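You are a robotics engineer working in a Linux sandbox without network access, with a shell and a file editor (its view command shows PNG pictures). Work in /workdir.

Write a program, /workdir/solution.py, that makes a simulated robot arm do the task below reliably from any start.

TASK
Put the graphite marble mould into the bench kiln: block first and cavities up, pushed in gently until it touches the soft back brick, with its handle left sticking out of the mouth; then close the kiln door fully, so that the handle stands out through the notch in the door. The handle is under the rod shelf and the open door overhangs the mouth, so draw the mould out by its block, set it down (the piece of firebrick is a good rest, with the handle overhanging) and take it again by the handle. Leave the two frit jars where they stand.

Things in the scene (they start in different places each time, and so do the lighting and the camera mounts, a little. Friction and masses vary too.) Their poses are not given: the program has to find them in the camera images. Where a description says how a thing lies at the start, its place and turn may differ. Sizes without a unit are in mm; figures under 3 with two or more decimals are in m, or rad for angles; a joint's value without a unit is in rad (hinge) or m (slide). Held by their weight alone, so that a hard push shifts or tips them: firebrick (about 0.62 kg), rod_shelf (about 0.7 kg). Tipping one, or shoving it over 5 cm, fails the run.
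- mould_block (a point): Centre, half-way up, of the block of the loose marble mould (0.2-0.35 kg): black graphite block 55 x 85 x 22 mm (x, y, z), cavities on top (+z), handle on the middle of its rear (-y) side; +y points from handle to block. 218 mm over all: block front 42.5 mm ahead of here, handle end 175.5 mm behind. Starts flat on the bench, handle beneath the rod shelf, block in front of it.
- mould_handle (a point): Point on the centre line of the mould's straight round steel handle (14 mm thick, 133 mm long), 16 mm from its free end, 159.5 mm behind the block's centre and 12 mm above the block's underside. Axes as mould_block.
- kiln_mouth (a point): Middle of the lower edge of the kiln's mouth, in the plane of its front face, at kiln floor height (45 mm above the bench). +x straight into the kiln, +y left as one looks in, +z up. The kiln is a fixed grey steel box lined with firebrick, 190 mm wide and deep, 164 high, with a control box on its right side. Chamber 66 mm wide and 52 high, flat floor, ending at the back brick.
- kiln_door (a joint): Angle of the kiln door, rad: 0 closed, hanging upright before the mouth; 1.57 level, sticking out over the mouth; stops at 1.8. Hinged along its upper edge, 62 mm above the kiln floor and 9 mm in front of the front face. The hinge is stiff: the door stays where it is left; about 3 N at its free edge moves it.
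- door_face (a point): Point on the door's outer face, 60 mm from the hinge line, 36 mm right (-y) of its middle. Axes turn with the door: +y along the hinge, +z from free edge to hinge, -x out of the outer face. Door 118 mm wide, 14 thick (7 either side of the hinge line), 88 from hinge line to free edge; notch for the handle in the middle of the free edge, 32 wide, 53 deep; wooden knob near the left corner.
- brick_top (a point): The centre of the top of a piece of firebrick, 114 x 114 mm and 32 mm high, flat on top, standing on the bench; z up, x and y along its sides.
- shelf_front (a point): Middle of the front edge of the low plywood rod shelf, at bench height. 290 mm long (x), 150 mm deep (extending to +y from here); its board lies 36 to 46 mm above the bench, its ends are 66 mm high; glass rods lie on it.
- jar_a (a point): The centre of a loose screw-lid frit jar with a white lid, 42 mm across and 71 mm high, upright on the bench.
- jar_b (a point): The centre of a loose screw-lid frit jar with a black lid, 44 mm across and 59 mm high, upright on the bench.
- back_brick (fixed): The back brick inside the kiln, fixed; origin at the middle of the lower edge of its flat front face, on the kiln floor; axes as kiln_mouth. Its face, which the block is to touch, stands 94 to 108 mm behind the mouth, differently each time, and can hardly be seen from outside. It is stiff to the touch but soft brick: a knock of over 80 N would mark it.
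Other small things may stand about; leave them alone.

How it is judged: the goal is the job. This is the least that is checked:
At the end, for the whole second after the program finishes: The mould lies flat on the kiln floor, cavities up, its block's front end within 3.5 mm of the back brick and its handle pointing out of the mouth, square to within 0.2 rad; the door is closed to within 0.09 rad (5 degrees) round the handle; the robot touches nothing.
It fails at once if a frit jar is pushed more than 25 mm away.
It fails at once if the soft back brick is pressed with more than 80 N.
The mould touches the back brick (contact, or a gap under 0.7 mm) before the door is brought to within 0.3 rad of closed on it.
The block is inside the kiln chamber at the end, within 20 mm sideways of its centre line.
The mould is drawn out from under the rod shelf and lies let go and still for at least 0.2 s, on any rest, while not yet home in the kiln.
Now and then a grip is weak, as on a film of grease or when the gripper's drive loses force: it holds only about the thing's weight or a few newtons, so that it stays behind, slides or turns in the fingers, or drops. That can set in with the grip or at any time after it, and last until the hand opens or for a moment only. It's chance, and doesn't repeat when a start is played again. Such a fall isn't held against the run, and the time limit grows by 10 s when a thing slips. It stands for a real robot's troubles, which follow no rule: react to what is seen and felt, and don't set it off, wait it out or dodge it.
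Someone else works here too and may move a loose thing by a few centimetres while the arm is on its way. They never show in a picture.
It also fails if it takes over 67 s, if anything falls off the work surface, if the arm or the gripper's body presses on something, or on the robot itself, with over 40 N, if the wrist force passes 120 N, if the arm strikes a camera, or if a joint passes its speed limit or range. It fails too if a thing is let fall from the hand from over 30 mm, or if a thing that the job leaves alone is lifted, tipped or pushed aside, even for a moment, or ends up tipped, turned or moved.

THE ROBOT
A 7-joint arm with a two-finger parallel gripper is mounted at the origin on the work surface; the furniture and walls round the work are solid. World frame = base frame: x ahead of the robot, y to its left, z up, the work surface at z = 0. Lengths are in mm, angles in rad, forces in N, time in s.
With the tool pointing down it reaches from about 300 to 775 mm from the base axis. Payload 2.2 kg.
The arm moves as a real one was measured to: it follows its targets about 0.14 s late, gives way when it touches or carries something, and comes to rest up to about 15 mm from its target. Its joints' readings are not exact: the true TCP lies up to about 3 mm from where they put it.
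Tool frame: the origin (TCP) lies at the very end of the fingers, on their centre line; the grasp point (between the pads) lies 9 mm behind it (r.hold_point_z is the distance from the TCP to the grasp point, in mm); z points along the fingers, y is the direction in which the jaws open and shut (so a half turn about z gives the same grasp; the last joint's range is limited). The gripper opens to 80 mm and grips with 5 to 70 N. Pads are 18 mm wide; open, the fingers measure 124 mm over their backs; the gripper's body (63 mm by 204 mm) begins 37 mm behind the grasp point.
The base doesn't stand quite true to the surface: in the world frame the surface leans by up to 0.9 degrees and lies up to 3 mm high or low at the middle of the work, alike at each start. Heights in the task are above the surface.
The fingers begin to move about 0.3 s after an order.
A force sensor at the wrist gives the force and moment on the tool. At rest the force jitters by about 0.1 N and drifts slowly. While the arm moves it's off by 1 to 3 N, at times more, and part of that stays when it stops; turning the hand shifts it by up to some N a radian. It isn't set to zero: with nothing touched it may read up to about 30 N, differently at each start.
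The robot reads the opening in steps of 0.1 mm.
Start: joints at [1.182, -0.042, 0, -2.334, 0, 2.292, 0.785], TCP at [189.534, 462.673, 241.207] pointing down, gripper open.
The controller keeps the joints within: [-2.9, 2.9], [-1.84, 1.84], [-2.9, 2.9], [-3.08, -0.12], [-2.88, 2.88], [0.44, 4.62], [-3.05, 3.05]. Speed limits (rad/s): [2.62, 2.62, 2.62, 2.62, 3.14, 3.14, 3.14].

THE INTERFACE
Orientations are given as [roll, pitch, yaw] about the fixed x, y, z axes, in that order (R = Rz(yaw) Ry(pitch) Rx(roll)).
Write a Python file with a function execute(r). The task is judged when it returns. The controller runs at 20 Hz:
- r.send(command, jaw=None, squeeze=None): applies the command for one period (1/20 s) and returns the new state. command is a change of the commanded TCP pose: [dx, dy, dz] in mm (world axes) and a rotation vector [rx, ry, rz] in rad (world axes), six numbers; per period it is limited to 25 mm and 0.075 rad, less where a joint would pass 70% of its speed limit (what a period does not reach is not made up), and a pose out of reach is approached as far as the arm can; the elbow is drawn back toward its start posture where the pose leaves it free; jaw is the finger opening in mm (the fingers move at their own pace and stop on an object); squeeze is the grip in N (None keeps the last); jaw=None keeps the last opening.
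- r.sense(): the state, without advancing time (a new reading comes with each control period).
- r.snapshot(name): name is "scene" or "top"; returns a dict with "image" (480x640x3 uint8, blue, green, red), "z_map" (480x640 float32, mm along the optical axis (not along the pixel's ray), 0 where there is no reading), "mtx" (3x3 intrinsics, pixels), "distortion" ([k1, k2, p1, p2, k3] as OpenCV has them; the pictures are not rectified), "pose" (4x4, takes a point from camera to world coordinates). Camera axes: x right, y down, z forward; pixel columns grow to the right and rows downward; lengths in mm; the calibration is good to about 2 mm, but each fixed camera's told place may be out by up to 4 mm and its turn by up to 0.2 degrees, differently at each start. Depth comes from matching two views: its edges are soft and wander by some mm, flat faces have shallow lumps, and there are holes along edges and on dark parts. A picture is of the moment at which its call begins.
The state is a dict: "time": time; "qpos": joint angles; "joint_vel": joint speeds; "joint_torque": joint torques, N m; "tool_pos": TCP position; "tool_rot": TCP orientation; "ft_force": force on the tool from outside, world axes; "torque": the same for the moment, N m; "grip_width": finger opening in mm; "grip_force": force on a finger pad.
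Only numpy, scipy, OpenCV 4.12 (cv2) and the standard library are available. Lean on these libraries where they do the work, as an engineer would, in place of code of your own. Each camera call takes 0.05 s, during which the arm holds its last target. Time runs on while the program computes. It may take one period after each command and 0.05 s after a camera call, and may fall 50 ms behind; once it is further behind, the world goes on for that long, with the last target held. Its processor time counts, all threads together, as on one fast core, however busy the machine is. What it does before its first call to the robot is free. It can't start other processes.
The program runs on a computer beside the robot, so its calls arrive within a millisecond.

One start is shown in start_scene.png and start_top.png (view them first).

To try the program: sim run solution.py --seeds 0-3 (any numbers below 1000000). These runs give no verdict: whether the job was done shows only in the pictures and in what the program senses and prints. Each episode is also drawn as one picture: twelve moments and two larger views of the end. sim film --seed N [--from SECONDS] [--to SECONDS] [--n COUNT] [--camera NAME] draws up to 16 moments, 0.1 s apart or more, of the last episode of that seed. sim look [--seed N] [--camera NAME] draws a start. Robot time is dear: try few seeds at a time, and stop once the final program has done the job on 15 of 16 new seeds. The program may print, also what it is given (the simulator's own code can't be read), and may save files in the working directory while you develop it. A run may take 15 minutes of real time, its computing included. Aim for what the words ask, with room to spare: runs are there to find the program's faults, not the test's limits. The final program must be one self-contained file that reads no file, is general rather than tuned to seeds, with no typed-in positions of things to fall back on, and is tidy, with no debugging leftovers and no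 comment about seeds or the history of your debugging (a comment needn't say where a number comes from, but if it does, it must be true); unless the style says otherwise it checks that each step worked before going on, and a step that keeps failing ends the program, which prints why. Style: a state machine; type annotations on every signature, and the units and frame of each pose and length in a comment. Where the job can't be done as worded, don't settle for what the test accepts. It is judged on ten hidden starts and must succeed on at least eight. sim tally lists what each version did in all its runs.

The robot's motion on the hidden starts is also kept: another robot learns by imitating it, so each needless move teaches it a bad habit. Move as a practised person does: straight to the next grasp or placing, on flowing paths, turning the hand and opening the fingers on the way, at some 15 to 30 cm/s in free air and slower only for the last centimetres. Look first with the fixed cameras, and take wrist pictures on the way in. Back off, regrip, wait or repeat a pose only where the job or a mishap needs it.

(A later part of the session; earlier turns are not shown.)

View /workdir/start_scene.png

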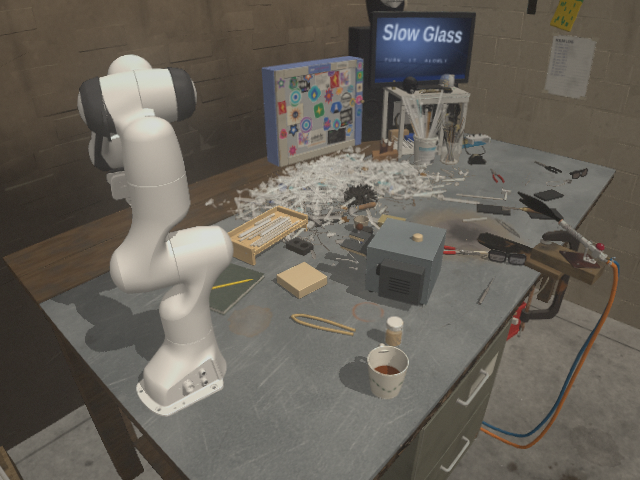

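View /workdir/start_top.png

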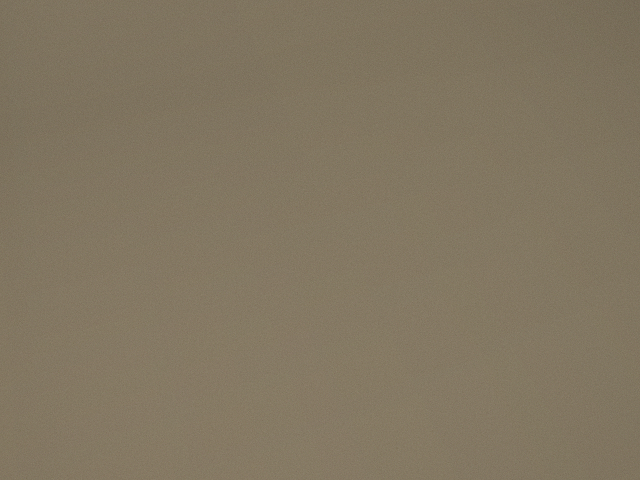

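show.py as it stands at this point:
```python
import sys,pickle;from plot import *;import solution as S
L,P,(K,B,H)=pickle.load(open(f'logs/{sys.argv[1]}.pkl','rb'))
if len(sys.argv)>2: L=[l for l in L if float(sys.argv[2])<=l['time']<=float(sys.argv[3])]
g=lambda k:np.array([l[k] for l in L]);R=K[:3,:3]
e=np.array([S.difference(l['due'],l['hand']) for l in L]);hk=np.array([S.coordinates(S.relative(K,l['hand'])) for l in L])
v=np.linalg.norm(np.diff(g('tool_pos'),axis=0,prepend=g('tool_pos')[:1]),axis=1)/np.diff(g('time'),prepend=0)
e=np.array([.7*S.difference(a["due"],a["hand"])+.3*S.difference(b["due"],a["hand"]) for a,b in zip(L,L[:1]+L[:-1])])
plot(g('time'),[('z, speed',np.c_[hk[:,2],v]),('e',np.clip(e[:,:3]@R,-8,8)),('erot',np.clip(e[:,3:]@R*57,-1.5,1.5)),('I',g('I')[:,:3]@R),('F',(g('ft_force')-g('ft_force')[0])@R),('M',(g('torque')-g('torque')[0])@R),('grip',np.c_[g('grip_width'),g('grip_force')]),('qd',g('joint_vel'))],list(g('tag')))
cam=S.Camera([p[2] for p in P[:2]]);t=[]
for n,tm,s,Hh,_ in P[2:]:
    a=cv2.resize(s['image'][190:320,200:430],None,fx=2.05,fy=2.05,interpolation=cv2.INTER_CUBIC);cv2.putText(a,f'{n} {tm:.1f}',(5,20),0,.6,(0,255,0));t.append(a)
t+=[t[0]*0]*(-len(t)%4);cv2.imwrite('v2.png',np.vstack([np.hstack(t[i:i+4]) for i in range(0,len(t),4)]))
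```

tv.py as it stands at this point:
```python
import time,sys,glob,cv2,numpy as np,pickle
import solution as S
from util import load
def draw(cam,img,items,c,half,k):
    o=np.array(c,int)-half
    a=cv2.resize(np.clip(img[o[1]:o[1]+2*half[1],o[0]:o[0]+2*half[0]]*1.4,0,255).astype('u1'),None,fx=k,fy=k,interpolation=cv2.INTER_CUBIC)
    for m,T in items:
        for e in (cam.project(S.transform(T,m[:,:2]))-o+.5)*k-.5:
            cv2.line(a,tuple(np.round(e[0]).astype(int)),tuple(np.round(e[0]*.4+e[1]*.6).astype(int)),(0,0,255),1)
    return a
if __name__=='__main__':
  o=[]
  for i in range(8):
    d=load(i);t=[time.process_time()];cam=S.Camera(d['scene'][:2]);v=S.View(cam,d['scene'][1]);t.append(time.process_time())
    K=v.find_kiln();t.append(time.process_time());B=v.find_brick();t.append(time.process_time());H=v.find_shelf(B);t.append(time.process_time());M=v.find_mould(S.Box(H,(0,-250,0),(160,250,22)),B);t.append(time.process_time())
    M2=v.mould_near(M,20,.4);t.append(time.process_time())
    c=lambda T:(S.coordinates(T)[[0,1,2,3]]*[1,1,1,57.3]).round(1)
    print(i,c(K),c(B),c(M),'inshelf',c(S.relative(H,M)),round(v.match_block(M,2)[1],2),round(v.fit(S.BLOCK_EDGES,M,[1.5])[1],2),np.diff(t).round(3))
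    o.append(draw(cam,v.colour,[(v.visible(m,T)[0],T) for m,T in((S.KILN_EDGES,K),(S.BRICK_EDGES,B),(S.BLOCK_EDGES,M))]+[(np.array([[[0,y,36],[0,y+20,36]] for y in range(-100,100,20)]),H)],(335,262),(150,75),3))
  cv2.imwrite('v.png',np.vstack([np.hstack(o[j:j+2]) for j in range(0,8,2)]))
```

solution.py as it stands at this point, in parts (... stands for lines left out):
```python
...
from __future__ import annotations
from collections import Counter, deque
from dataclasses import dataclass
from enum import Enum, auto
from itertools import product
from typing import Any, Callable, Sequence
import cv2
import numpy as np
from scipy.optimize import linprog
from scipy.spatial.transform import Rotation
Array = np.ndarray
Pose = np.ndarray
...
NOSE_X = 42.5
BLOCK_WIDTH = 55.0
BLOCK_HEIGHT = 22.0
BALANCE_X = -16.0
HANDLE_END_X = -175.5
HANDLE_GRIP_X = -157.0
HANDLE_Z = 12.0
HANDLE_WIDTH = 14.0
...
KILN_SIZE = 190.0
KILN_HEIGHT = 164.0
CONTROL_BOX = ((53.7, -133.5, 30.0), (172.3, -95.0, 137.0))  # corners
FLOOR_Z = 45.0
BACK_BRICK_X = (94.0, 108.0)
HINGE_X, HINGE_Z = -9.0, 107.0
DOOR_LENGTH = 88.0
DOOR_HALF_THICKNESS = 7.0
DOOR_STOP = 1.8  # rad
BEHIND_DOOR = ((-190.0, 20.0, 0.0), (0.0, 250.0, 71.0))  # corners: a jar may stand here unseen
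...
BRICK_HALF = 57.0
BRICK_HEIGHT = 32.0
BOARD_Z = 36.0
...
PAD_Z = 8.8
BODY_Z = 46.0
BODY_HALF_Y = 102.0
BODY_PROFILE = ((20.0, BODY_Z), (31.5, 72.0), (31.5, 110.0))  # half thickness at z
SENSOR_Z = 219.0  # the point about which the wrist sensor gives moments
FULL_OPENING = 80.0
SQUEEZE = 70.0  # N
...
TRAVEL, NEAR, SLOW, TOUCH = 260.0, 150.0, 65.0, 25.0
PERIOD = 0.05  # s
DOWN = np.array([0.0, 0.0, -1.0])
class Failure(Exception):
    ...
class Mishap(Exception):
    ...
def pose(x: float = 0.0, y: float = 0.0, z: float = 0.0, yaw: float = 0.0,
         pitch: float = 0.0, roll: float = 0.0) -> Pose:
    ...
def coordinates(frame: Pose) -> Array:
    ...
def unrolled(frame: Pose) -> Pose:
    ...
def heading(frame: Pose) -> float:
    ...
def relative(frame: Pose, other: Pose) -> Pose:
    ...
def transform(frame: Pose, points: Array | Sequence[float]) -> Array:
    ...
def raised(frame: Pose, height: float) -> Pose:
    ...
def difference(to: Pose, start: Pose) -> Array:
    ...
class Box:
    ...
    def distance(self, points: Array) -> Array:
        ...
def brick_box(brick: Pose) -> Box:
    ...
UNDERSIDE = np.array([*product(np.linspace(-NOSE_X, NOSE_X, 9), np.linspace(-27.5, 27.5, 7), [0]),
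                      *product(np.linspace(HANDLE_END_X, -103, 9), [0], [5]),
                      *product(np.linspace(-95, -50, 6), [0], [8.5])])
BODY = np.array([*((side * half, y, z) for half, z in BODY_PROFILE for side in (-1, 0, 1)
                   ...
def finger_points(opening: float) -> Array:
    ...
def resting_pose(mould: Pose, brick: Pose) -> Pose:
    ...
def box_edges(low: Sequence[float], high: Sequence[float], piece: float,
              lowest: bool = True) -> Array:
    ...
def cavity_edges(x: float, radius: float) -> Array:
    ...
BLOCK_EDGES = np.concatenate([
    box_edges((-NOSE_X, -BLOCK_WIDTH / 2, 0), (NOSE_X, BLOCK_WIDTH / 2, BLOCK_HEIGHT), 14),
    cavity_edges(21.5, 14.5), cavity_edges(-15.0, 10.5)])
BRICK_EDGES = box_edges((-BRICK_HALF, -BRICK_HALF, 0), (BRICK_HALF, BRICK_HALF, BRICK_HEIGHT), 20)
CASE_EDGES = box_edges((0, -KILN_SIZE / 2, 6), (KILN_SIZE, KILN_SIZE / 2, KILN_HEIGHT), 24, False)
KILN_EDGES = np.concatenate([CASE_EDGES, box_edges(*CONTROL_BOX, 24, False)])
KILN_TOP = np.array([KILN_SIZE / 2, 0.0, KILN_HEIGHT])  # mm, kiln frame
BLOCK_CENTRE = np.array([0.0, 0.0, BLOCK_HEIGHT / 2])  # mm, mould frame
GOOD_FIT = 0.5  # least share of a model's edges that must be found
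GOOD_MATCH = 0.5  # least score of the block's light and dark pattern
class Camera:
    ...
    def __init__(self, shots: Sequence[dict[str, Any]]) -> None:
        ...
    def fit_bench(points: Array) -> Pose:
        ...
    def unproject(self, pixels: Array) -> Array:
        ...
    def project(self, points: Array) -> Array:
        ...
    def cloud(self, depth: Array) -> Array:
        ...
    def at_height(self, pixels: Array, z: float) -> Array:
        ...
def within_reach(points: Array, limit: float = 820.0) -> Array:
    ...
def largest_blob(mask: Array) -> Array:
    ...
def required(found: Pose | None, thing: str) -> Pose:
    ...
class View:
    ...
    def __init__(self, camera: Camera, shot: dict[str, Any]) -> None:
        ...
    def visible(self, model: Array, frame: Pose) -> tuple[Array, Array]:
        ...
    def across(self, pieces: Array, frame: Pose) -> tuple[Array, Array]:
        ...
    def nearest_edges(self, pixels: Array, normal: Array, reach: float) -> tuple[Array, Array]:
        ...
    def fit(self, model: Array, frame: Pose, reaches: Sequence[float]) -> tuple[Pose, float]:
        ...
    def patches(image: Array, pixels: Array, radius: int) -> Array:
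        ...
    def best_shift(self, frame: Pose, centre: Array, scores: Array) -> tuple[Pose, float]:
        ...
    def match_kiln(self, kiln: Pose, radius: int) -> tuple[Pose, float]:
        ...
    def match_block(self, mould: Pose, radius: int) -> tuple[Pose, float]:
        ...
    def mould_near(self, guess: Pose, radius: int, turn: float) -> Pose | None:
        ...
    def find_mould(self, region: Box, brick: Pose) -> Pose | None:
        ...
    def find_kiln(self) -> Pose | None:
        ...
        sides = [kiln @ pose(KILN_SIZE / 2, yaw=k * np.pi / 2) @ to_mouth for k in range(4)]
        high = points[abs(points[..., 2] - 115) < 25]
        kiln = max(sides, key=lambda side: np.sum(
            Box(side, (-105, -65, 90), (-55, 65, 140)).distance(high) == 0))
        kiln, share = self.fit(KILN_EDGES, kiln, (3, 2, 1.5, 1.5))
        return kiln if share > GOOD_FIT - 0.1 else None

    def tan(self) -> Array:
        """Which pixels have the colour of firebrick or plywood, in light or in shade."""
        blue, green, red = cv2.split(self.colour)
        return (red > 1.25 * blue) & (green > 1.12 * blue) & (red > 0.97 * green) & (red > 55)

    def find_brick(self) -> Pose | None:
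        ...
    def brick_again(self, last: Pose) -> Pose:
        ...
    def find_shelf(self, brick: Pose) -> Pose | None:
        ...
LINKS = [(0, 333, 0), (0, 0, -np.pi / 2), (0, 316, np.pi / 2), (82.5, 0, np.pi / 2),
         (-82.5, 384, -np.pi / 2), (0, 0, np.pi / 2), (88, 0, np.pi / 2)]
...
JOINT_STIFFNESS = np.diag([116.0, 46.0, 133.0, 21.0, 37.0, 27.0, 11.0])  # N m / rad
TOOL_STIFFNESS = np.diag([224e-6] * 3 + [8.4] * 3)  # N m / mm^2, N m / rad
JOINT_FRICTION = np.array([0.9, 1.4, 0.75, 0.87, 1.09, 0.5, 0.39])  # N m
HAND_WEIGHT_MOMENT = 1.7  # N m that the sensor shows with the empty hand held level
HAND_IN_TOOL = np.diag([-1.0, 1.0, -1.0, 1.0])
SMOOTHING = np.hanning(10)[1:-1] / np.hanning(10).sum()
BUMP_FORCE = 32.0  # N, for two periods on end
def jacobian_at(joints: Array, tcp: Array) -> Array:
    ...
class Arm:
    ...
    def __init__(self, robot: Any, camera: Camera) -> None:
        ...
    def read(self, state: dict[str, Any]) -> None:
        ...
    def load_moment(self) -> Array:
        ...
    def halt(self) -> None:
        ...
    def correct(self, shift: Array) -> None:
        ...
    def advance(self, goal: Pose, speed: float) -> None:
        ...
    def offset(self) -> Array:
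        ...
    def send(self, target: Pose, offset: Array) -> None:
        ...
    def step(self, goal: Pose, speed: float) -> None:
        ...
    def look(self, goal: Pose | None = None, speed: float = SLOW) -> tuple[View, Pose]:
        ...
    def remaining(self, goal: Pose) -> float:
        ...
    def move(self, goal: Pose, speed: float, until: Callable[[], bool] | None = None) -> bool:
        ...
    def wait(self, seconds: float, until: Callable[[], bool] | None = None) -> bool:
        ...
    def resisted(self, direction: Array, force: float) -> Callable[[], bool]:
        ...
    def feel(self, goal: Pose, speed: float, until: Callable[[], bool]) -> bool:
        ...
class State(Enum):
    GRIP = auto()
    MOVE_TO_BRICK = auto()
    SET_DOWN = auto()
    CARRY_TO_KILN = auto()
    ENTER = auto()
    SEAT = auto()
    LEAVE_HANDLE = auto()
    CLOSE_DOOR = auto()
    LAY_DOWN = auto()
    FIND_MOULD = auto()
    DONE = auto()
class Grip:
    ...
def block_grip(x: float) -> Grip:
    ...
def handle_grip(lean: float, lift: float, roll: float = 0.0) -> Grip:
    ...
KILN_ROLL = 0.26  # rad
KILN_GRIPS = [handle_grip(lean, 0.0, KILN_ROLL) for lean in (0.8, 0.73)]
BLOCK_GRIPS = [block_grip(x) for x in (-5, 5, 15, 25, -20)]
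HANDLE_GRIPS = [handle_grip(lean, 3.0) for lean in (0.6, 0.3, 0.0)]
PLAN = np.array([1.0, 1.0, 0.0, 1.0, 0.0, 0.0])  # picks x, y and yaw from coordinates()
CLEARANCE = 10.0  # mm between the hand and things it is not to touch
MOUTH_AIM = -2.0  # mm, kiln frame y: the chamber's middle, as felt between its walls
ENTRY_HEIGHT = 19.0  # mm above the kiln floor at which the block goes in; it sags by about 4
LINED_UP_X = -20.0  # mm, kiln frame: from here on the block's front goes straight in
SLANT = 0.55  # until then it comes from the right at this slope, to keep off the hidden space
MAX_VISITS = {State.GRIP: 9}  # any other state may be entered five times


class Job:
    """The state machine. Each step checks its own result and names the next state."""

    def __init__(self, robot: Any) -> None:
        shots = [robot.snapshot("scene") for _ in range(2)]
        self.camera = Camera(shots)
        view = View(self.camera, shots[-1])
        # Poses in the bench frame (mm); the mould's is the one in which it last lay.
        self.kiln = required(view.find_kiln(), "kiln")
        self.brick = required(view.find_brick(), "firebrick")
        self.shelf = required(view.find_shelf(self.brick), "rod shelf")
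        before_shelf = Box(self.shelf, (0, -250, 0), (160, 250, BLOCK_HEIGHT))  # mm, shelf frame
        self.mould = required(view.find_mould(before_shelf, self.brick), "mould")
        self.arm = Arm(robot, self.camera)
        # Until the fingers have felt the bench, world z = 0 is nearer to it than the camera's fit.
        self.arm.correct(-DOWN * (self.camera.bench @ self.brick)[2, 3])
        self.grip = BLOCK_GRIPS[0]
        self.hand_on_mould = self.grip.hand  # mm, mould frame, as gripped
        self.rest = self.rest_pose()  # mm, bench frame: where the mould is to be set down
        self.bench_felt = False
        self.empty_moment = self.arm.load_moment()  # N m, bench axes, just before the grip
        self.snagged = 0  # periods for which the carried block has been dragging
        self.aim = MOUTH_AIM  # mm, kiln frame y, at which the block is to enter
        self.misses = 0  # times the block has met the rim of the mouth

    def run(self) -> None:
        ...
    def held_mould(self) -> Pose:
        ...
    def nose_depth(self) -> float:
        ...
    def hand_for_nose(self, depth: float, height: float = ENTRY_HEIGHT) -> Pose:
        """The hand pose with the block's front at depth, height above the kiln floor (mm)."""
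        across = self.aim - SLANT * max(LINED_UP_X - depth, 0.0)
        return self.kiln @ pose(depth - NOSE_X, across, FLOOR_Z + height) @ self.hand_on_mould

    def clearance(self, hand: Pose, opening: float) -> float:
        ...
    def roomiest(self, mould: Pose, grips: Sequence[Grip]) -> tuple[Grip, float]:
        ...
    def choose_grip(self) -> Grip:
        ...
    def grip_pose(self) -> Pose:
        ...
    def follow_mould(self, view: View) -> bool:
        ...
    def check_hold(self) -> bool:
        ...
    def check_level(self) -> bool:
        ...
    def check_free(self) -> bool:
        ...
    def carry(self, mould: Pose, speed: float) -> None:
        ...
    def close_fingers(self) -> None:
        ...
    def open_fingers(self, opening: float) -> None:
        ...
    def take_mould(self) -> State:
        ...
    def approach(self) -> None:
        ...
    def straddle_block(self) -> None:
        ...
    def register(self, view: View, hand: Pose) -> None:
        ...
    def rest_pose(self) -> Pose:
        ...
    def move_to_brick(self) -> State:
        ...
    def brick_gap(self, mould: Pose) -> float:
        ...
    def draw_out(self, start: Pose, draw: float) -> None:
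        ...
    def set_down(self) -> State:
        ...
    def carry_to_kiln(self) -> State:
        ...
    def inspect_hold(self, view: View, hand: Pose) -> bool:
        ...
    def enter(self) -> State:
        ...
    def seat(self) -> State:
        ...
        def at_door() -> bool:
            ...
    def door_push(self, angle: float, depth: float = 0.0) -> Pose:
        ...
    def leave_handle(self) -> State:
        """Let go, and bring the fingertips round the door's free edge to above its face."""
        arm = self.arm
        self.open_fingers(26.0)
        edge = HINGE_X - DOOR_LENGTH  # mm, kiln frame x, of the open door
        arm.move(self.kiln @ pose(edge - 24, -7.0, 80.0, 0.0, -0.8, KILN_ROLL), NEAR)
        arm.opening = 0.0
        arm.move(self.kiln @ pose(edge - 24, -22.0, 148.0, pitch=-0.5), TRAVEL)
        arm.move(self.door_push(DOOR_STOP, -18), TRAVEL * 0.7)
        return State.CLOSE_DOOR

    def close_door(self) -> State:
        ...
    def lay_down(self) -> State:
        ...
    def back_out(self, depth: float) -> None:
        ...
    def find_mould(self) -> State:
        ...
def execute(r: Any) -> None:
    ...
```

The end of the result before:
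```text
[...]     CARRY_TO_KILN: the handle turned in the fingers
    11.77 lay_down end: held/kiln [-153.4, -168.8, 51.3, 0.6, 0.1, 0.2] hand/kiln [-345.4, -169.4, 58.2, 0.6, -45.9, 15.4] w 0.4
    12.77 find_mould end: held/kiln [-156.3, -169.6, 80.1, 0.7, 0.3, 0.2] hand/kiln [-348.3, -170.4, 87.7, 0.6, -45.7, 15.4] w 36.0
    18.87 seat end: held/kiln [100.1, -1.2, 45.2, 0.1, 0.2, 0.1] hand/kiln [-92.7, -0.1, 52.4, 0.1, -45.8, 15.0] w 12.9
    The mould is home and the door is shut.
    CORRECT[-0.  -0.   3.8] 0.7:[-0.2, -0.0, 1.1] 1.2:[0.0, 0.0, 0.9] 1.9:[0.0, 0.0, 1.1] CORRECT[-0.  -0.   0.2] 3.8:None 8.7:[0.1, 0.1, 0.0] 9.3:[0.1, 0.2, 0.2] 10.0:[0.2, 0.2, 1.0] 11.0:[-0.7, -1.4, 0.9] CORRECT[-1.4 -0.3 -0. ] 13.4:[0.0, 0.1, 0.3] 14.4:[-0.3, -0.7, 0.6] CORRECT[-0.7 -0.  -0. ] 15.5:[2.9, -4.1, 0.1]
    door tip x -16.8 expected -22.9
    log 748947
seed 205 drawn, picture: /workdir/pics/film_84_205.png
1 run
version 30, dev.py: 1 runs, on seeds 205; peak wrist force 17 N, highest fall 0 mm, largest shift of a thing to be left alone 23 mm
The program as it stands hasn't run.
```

```bash
cd /workdir && python3 show.py 748947 3 22; sim film --seed 205 --from 15.4 --to 19.9 --n 16; python3 - <<'E'
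import cv2,glob,os
f=max(glob.glob('pics/part_*_205.png'),key=os.path.getmtime);a=cv2.imread(f)
import numpy as np
h,w=a.shape[0]//4,a.shape[1]//4;o=[]
for i in range(16):
    t=a[i//4*h:(i//4+1)*h,i%4*w:(i%4+1)*w];c=t[int(h*.46):int(h*.58),int(w*.50):int(w*.62)]
    c=cv2.resize(np.clip(c*1.5,0,255).astype('u1'),(470,352),interpolation=cv2.INTER_CUBIC);c[:14,:100]=t[:14,:100];c[:,200]=c[:,290]=(0,0,255);o.append(c)
cv2.imwrite('v3.png',np.vstack([np.hstack(o[j:j+4]) for j in range(0,16,4)]))
E
```

View /workdir/v.png

View /workdir/v3.png

```text
picture: /workdir/pics/part_5_205.png
```

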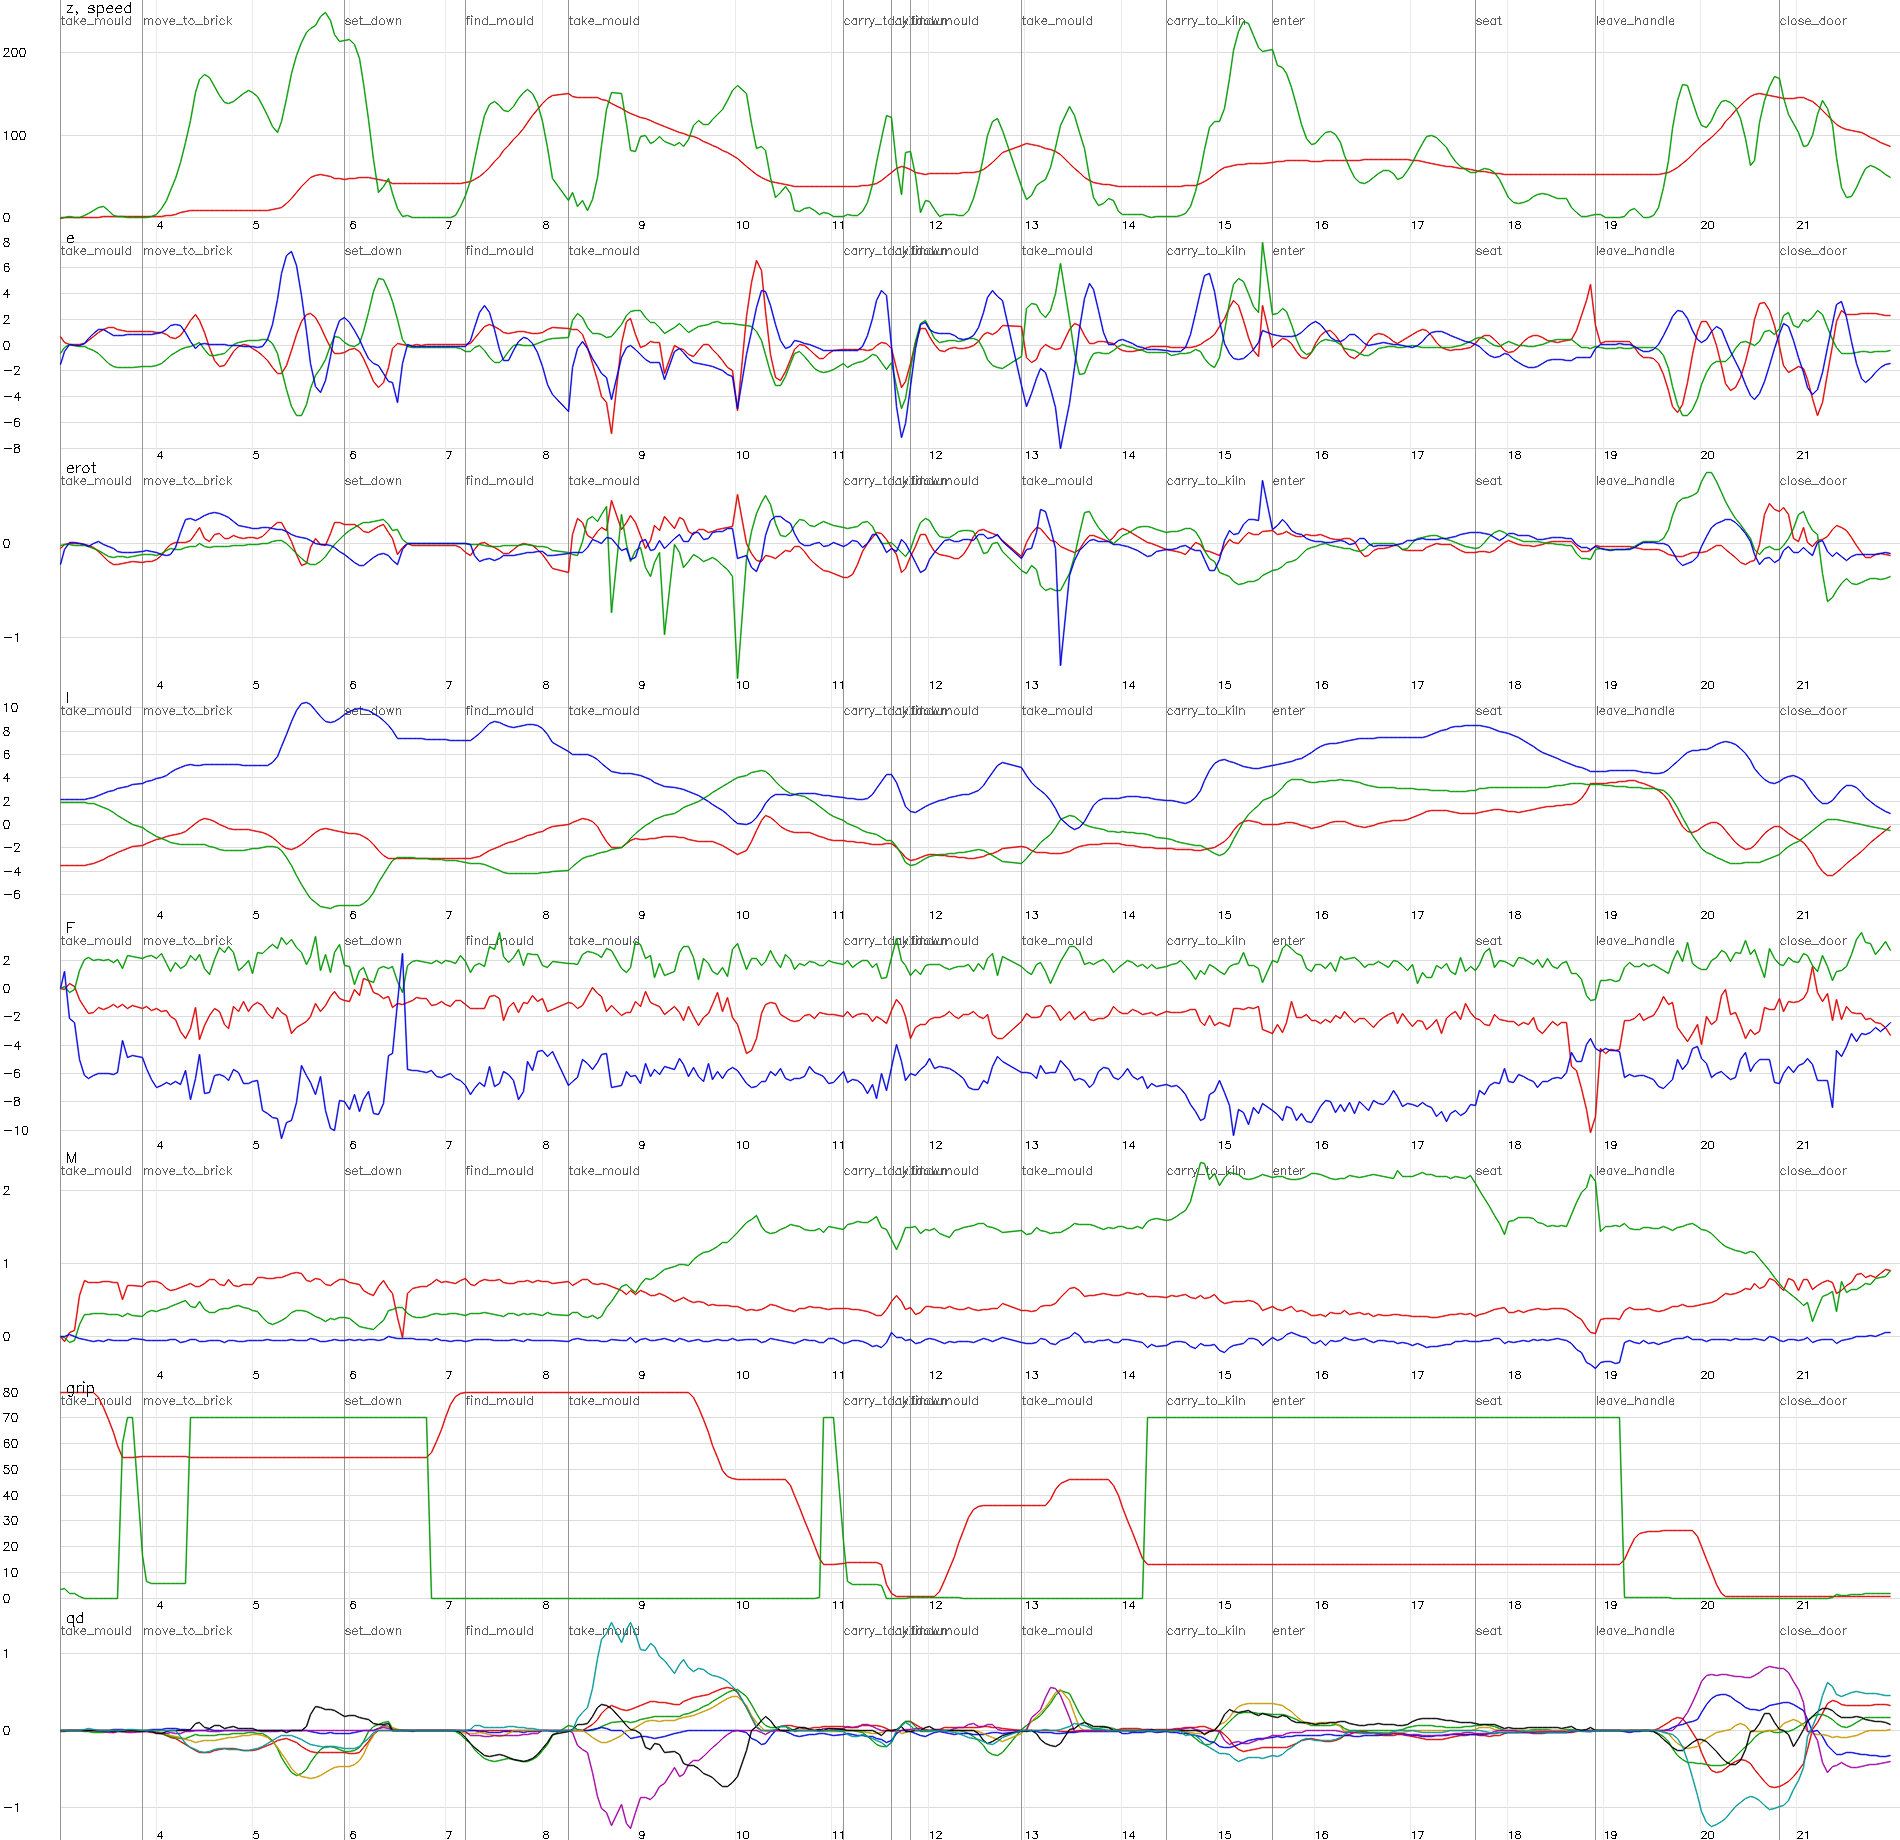

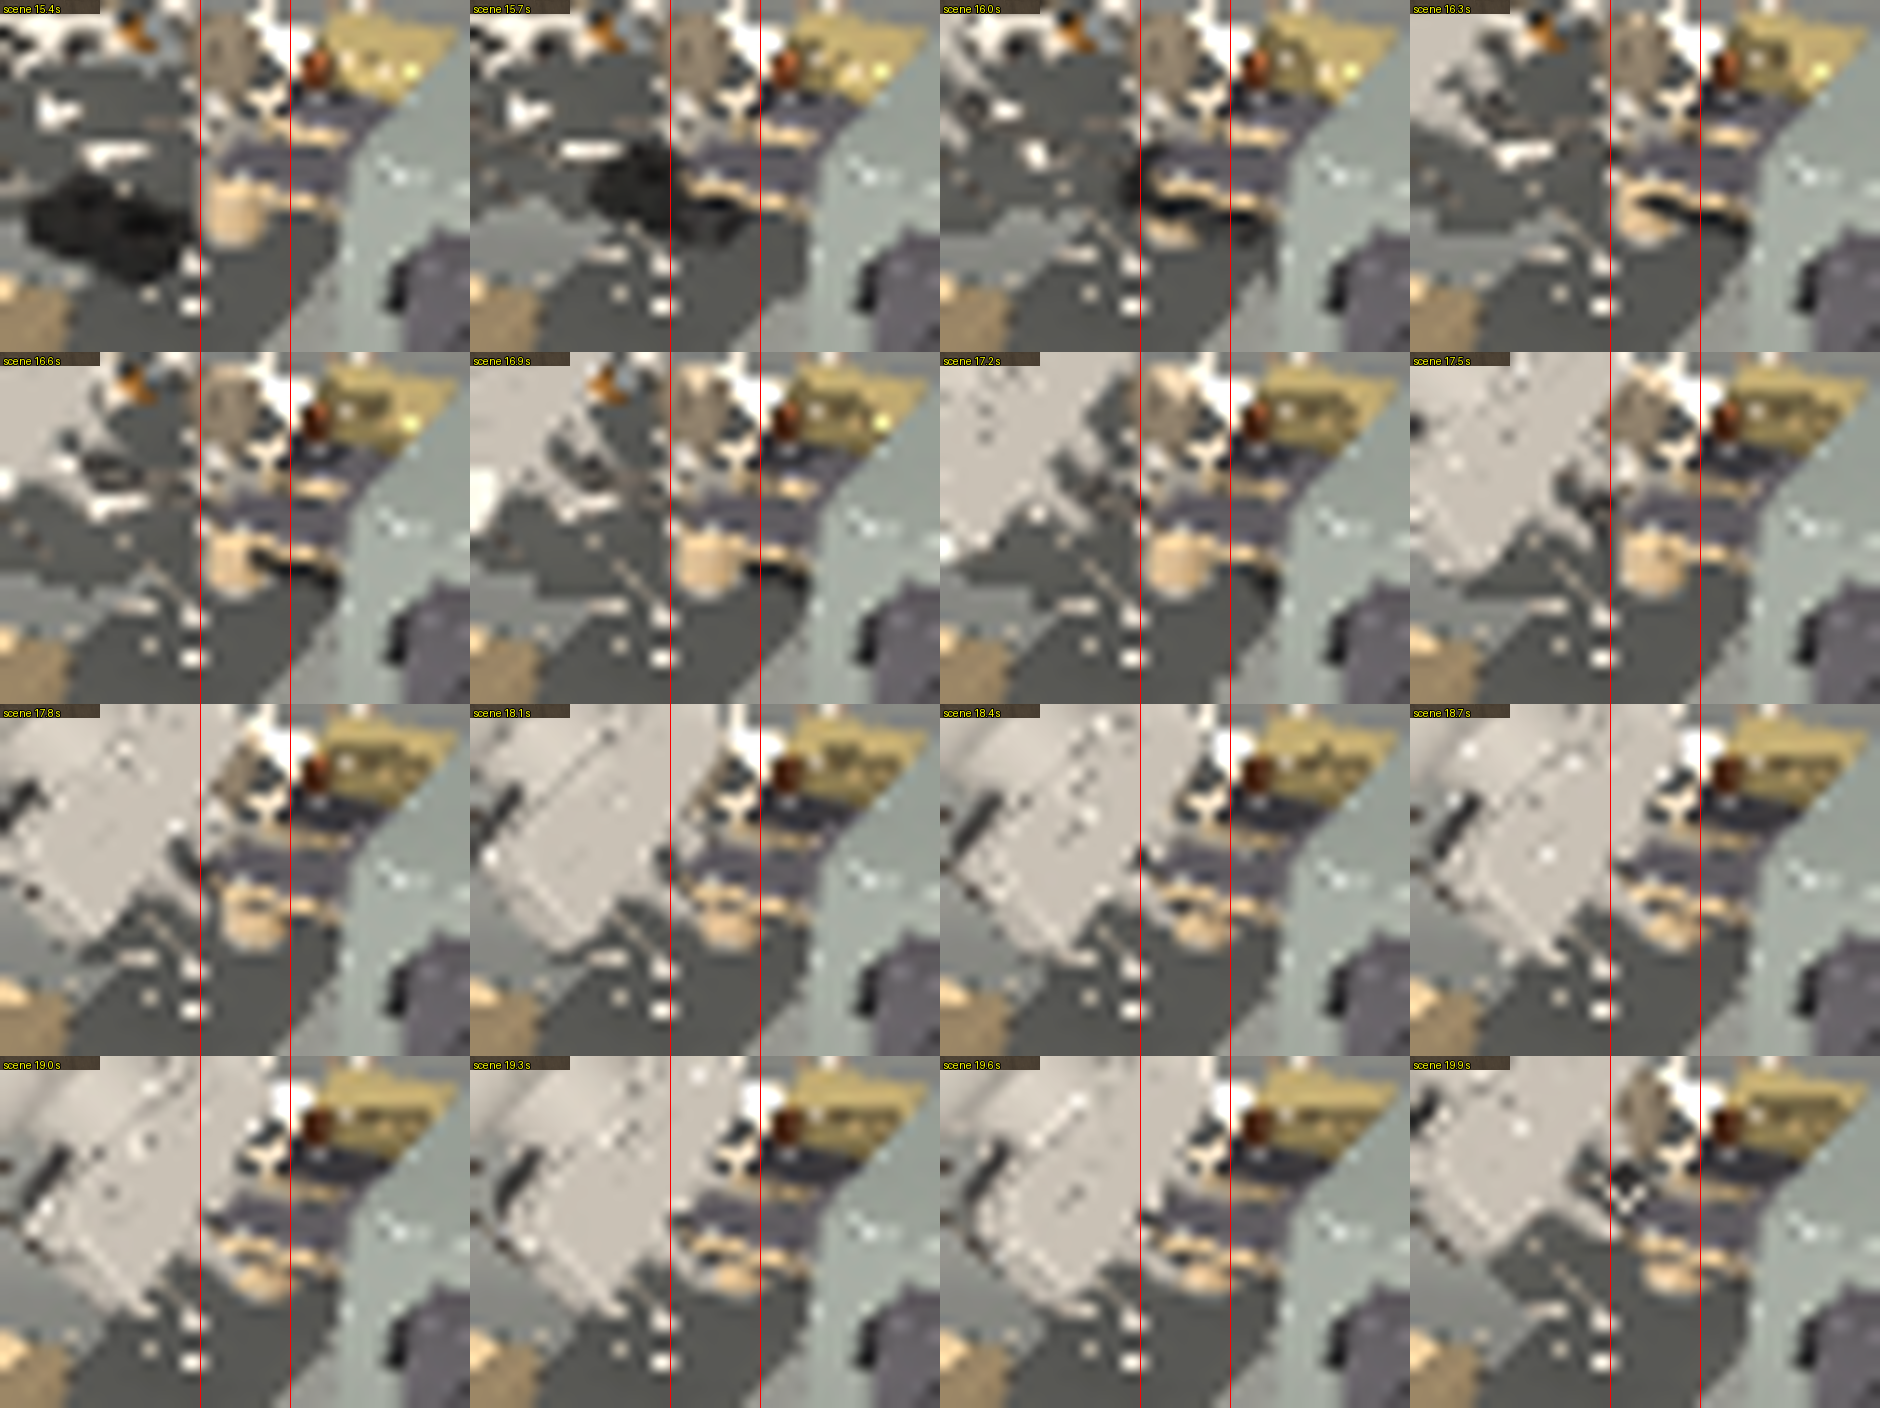

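```bash
cd /workdir && cat > jd.py <<'E'
from tv import *
import glob
def test(shots):
    cam=S.Camera(shots);v=S.View(cam,shots[1]);K=v.find_kiln();out=[]
    for y in (36,):
        sp=S.transform(K,[(x,y,0.) for x in np.arange(-185,-70,4)])
        c=v.patches(v.colour,cam.project(sp),0)[:,0,0];hue=np.log((c[:,0]+8)/(c[:,2]+8));d=abs(hue-np.median(hue))
        out+=[np.sort(d)[::-1][[0,3]].round(2)]
    return out
for i in [*range(32),205]: print(i,*test(load(i)['scene']),end=' | ')
for k in (124011,180761): print(k,*test([p[2] for p in pickle.load(open(f'logs/{k}.pkl','rb'))[1][:2]]))
E
python3 jd.py
```

```text
0 [0.04 0.01] | 1 [0.03 0.02] | 2 [0.04 0.01] | 3 [0.02 0.01] | 4 [0.01 0.01] | 5 [0.05 0.02] | 6 [0.02 0.01] | 7 [0.03 0.01] | 8 [0.03 0.01] | 9 [0.05 0.03] | 10 [0.04 0.01] | 11 [0.04 0.02] | 12 [0.03 0.01] | 13 [0.05 0.04] | 14 [0.02 0.01] | 15 [0.02 0.02] | 16 [0.02 0.02] | 17 [0.07 0.05] | 18 [0.01 0.01] | 19 [0.04 0.02] | 20 [0.03 0.02] | 21 [0.06 0.03] | 22 [0.01 0.01] | 23 [0.04 0.01] | 24 [0.02 0.01] | 25 [0.02 0.01] | 26 [0.02 0.01] | 27 [0.02 0.01] | 28 [0.1  0.06] | 29 [0.03 0.01] | 30 [0.03 0.02] | 31 [0.05 0.03] | 205 [0.32 0.3 ] | 124011 [0.07 0.05]
180761 [0.05 0.03]
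```

```bash
cd /workdir && cat > e6.py <<'E'
exec(open('ed.py').read())
rep('''    def tan(self) -> Array:''','''    def jar_on(self, spots: Array) -> bool:
        """Whether coloured frit hides part of a row of spots on the bench (mm, bench frame)."""
        blue, _, red = self.patches(self.colour, self.camera.project(spots), 0)[:, 0, 0].T
        tint = np.log((blue + 8) / (red + 8))
        return bool(np.sum(abs(tint - np.median(tint)) > 0.12) >= 3)

    def tan(self) -> Array:''')
rep('''MAX_VISITS =''','''LANE_EDGE = [(x, 36.0, 0.0) for x in range(-185, -70, 4)]  # mm, kiln frame: left of the fingers
SKEW = 0.06  # rad: turns the handle away from a jar that stands over that edge
MAX_VISITS =''')
rep('''        self.misses = 0''','''        self.skew = SKEW if view.jar_on(transform(self.kiln, LANE_EDGE)) else 0.0  # rad
        self.misses = 0''')
rep('''        return self.kiln @ pose(depth - NOSE_X, across, FLOOR_Z + height) @ self.hand_on_mould
''','''        across += self.skew * np.clip(depth / 2, 0.0, NOSE_X)  # centres a skew block's middle
        nose = pose(depth, across, FLOOR_Z + height, self.skew)  # mm, kiln frame
        return self.kiln @ nose @ pose(-NOSE_X) @ self.hand_on_mould
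''')
rep('''        arm.move(self.kiln @ pose(edge - 24, -7.0, 80.0, 0.0, -0.8, KILN_ROLL), NEAR)
''','''        across = relative(self.kiln, arm.hand)[1, 3] - 7  # mm, kiln frame y: along the roll
        arm.move(self.kiln @ pose(edge - 24, across, 80.0, 0.0, -0.8, KILN_ROLL), NEAR)
''')
save()
E
python3 e6.py; awk 'length>100{print FILENAME": "FNR}' solution.py; cat solution.py harness.txt > dev.py; sim run dev.py --seeds 205; sim tally | tail -2; python3 show.py 748947 10 22
```

```text
seed 205: ran (21.8 s, 0.15 s of it while the program computed)
  peaks (forces smoothed over 0.04 s; joint_speed as a share of its limit): {'wrist_N': 18.37, 'joint_speed': 0.5}
  printed:
    kiln [681.6, -114.4, 0.0, -78.7] brick [468.5, 57.0, 0.0, 13.8] mould [521.1, 325.4, 0.0, -73.2] plane 5.3
    14.80 seat end: held/kiln [99.0, 1.9, 44.8, 3.6, 0.3, 0.2] hand/kiln [-93.3, -8.8, 52.1, 3.5, -45.8, 15.1] w 12.9
    The mould is home and the door is shut.
    CORRECT[-0.  -0.   3.8] 0.8:[0.2, 0.1, 0.6] 1.3:[-0.4, 0.5, 0.3] 2.0:[0.1, -0.2, 1.5] CORRECT[-0.  -0.   0.2] 3.9:None 8.0:[-0.7, -0.9, 0.4] 8.6:[0.4, -0.4, 1.4] 9.2:[-0.1, -0.6, 1.4] 10.2:[0.1, -1.2, 0.8] CORRECT[-1.2 -0.2 -0. ] 11.4:[1.5, -4.5, 0.4]
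    door tip x -16.6 expected -22.9
    log 748947
seed 205 drawn, picture: /workdir/pics/film_85_205.png
1 run
version 31, dev.py: 1 runs, on seeds 205; peak wrist force 18 N, highest fall 0 mm, largest shift of a thing to be left alone 1 mm
The program as it stands hasn't run.
```

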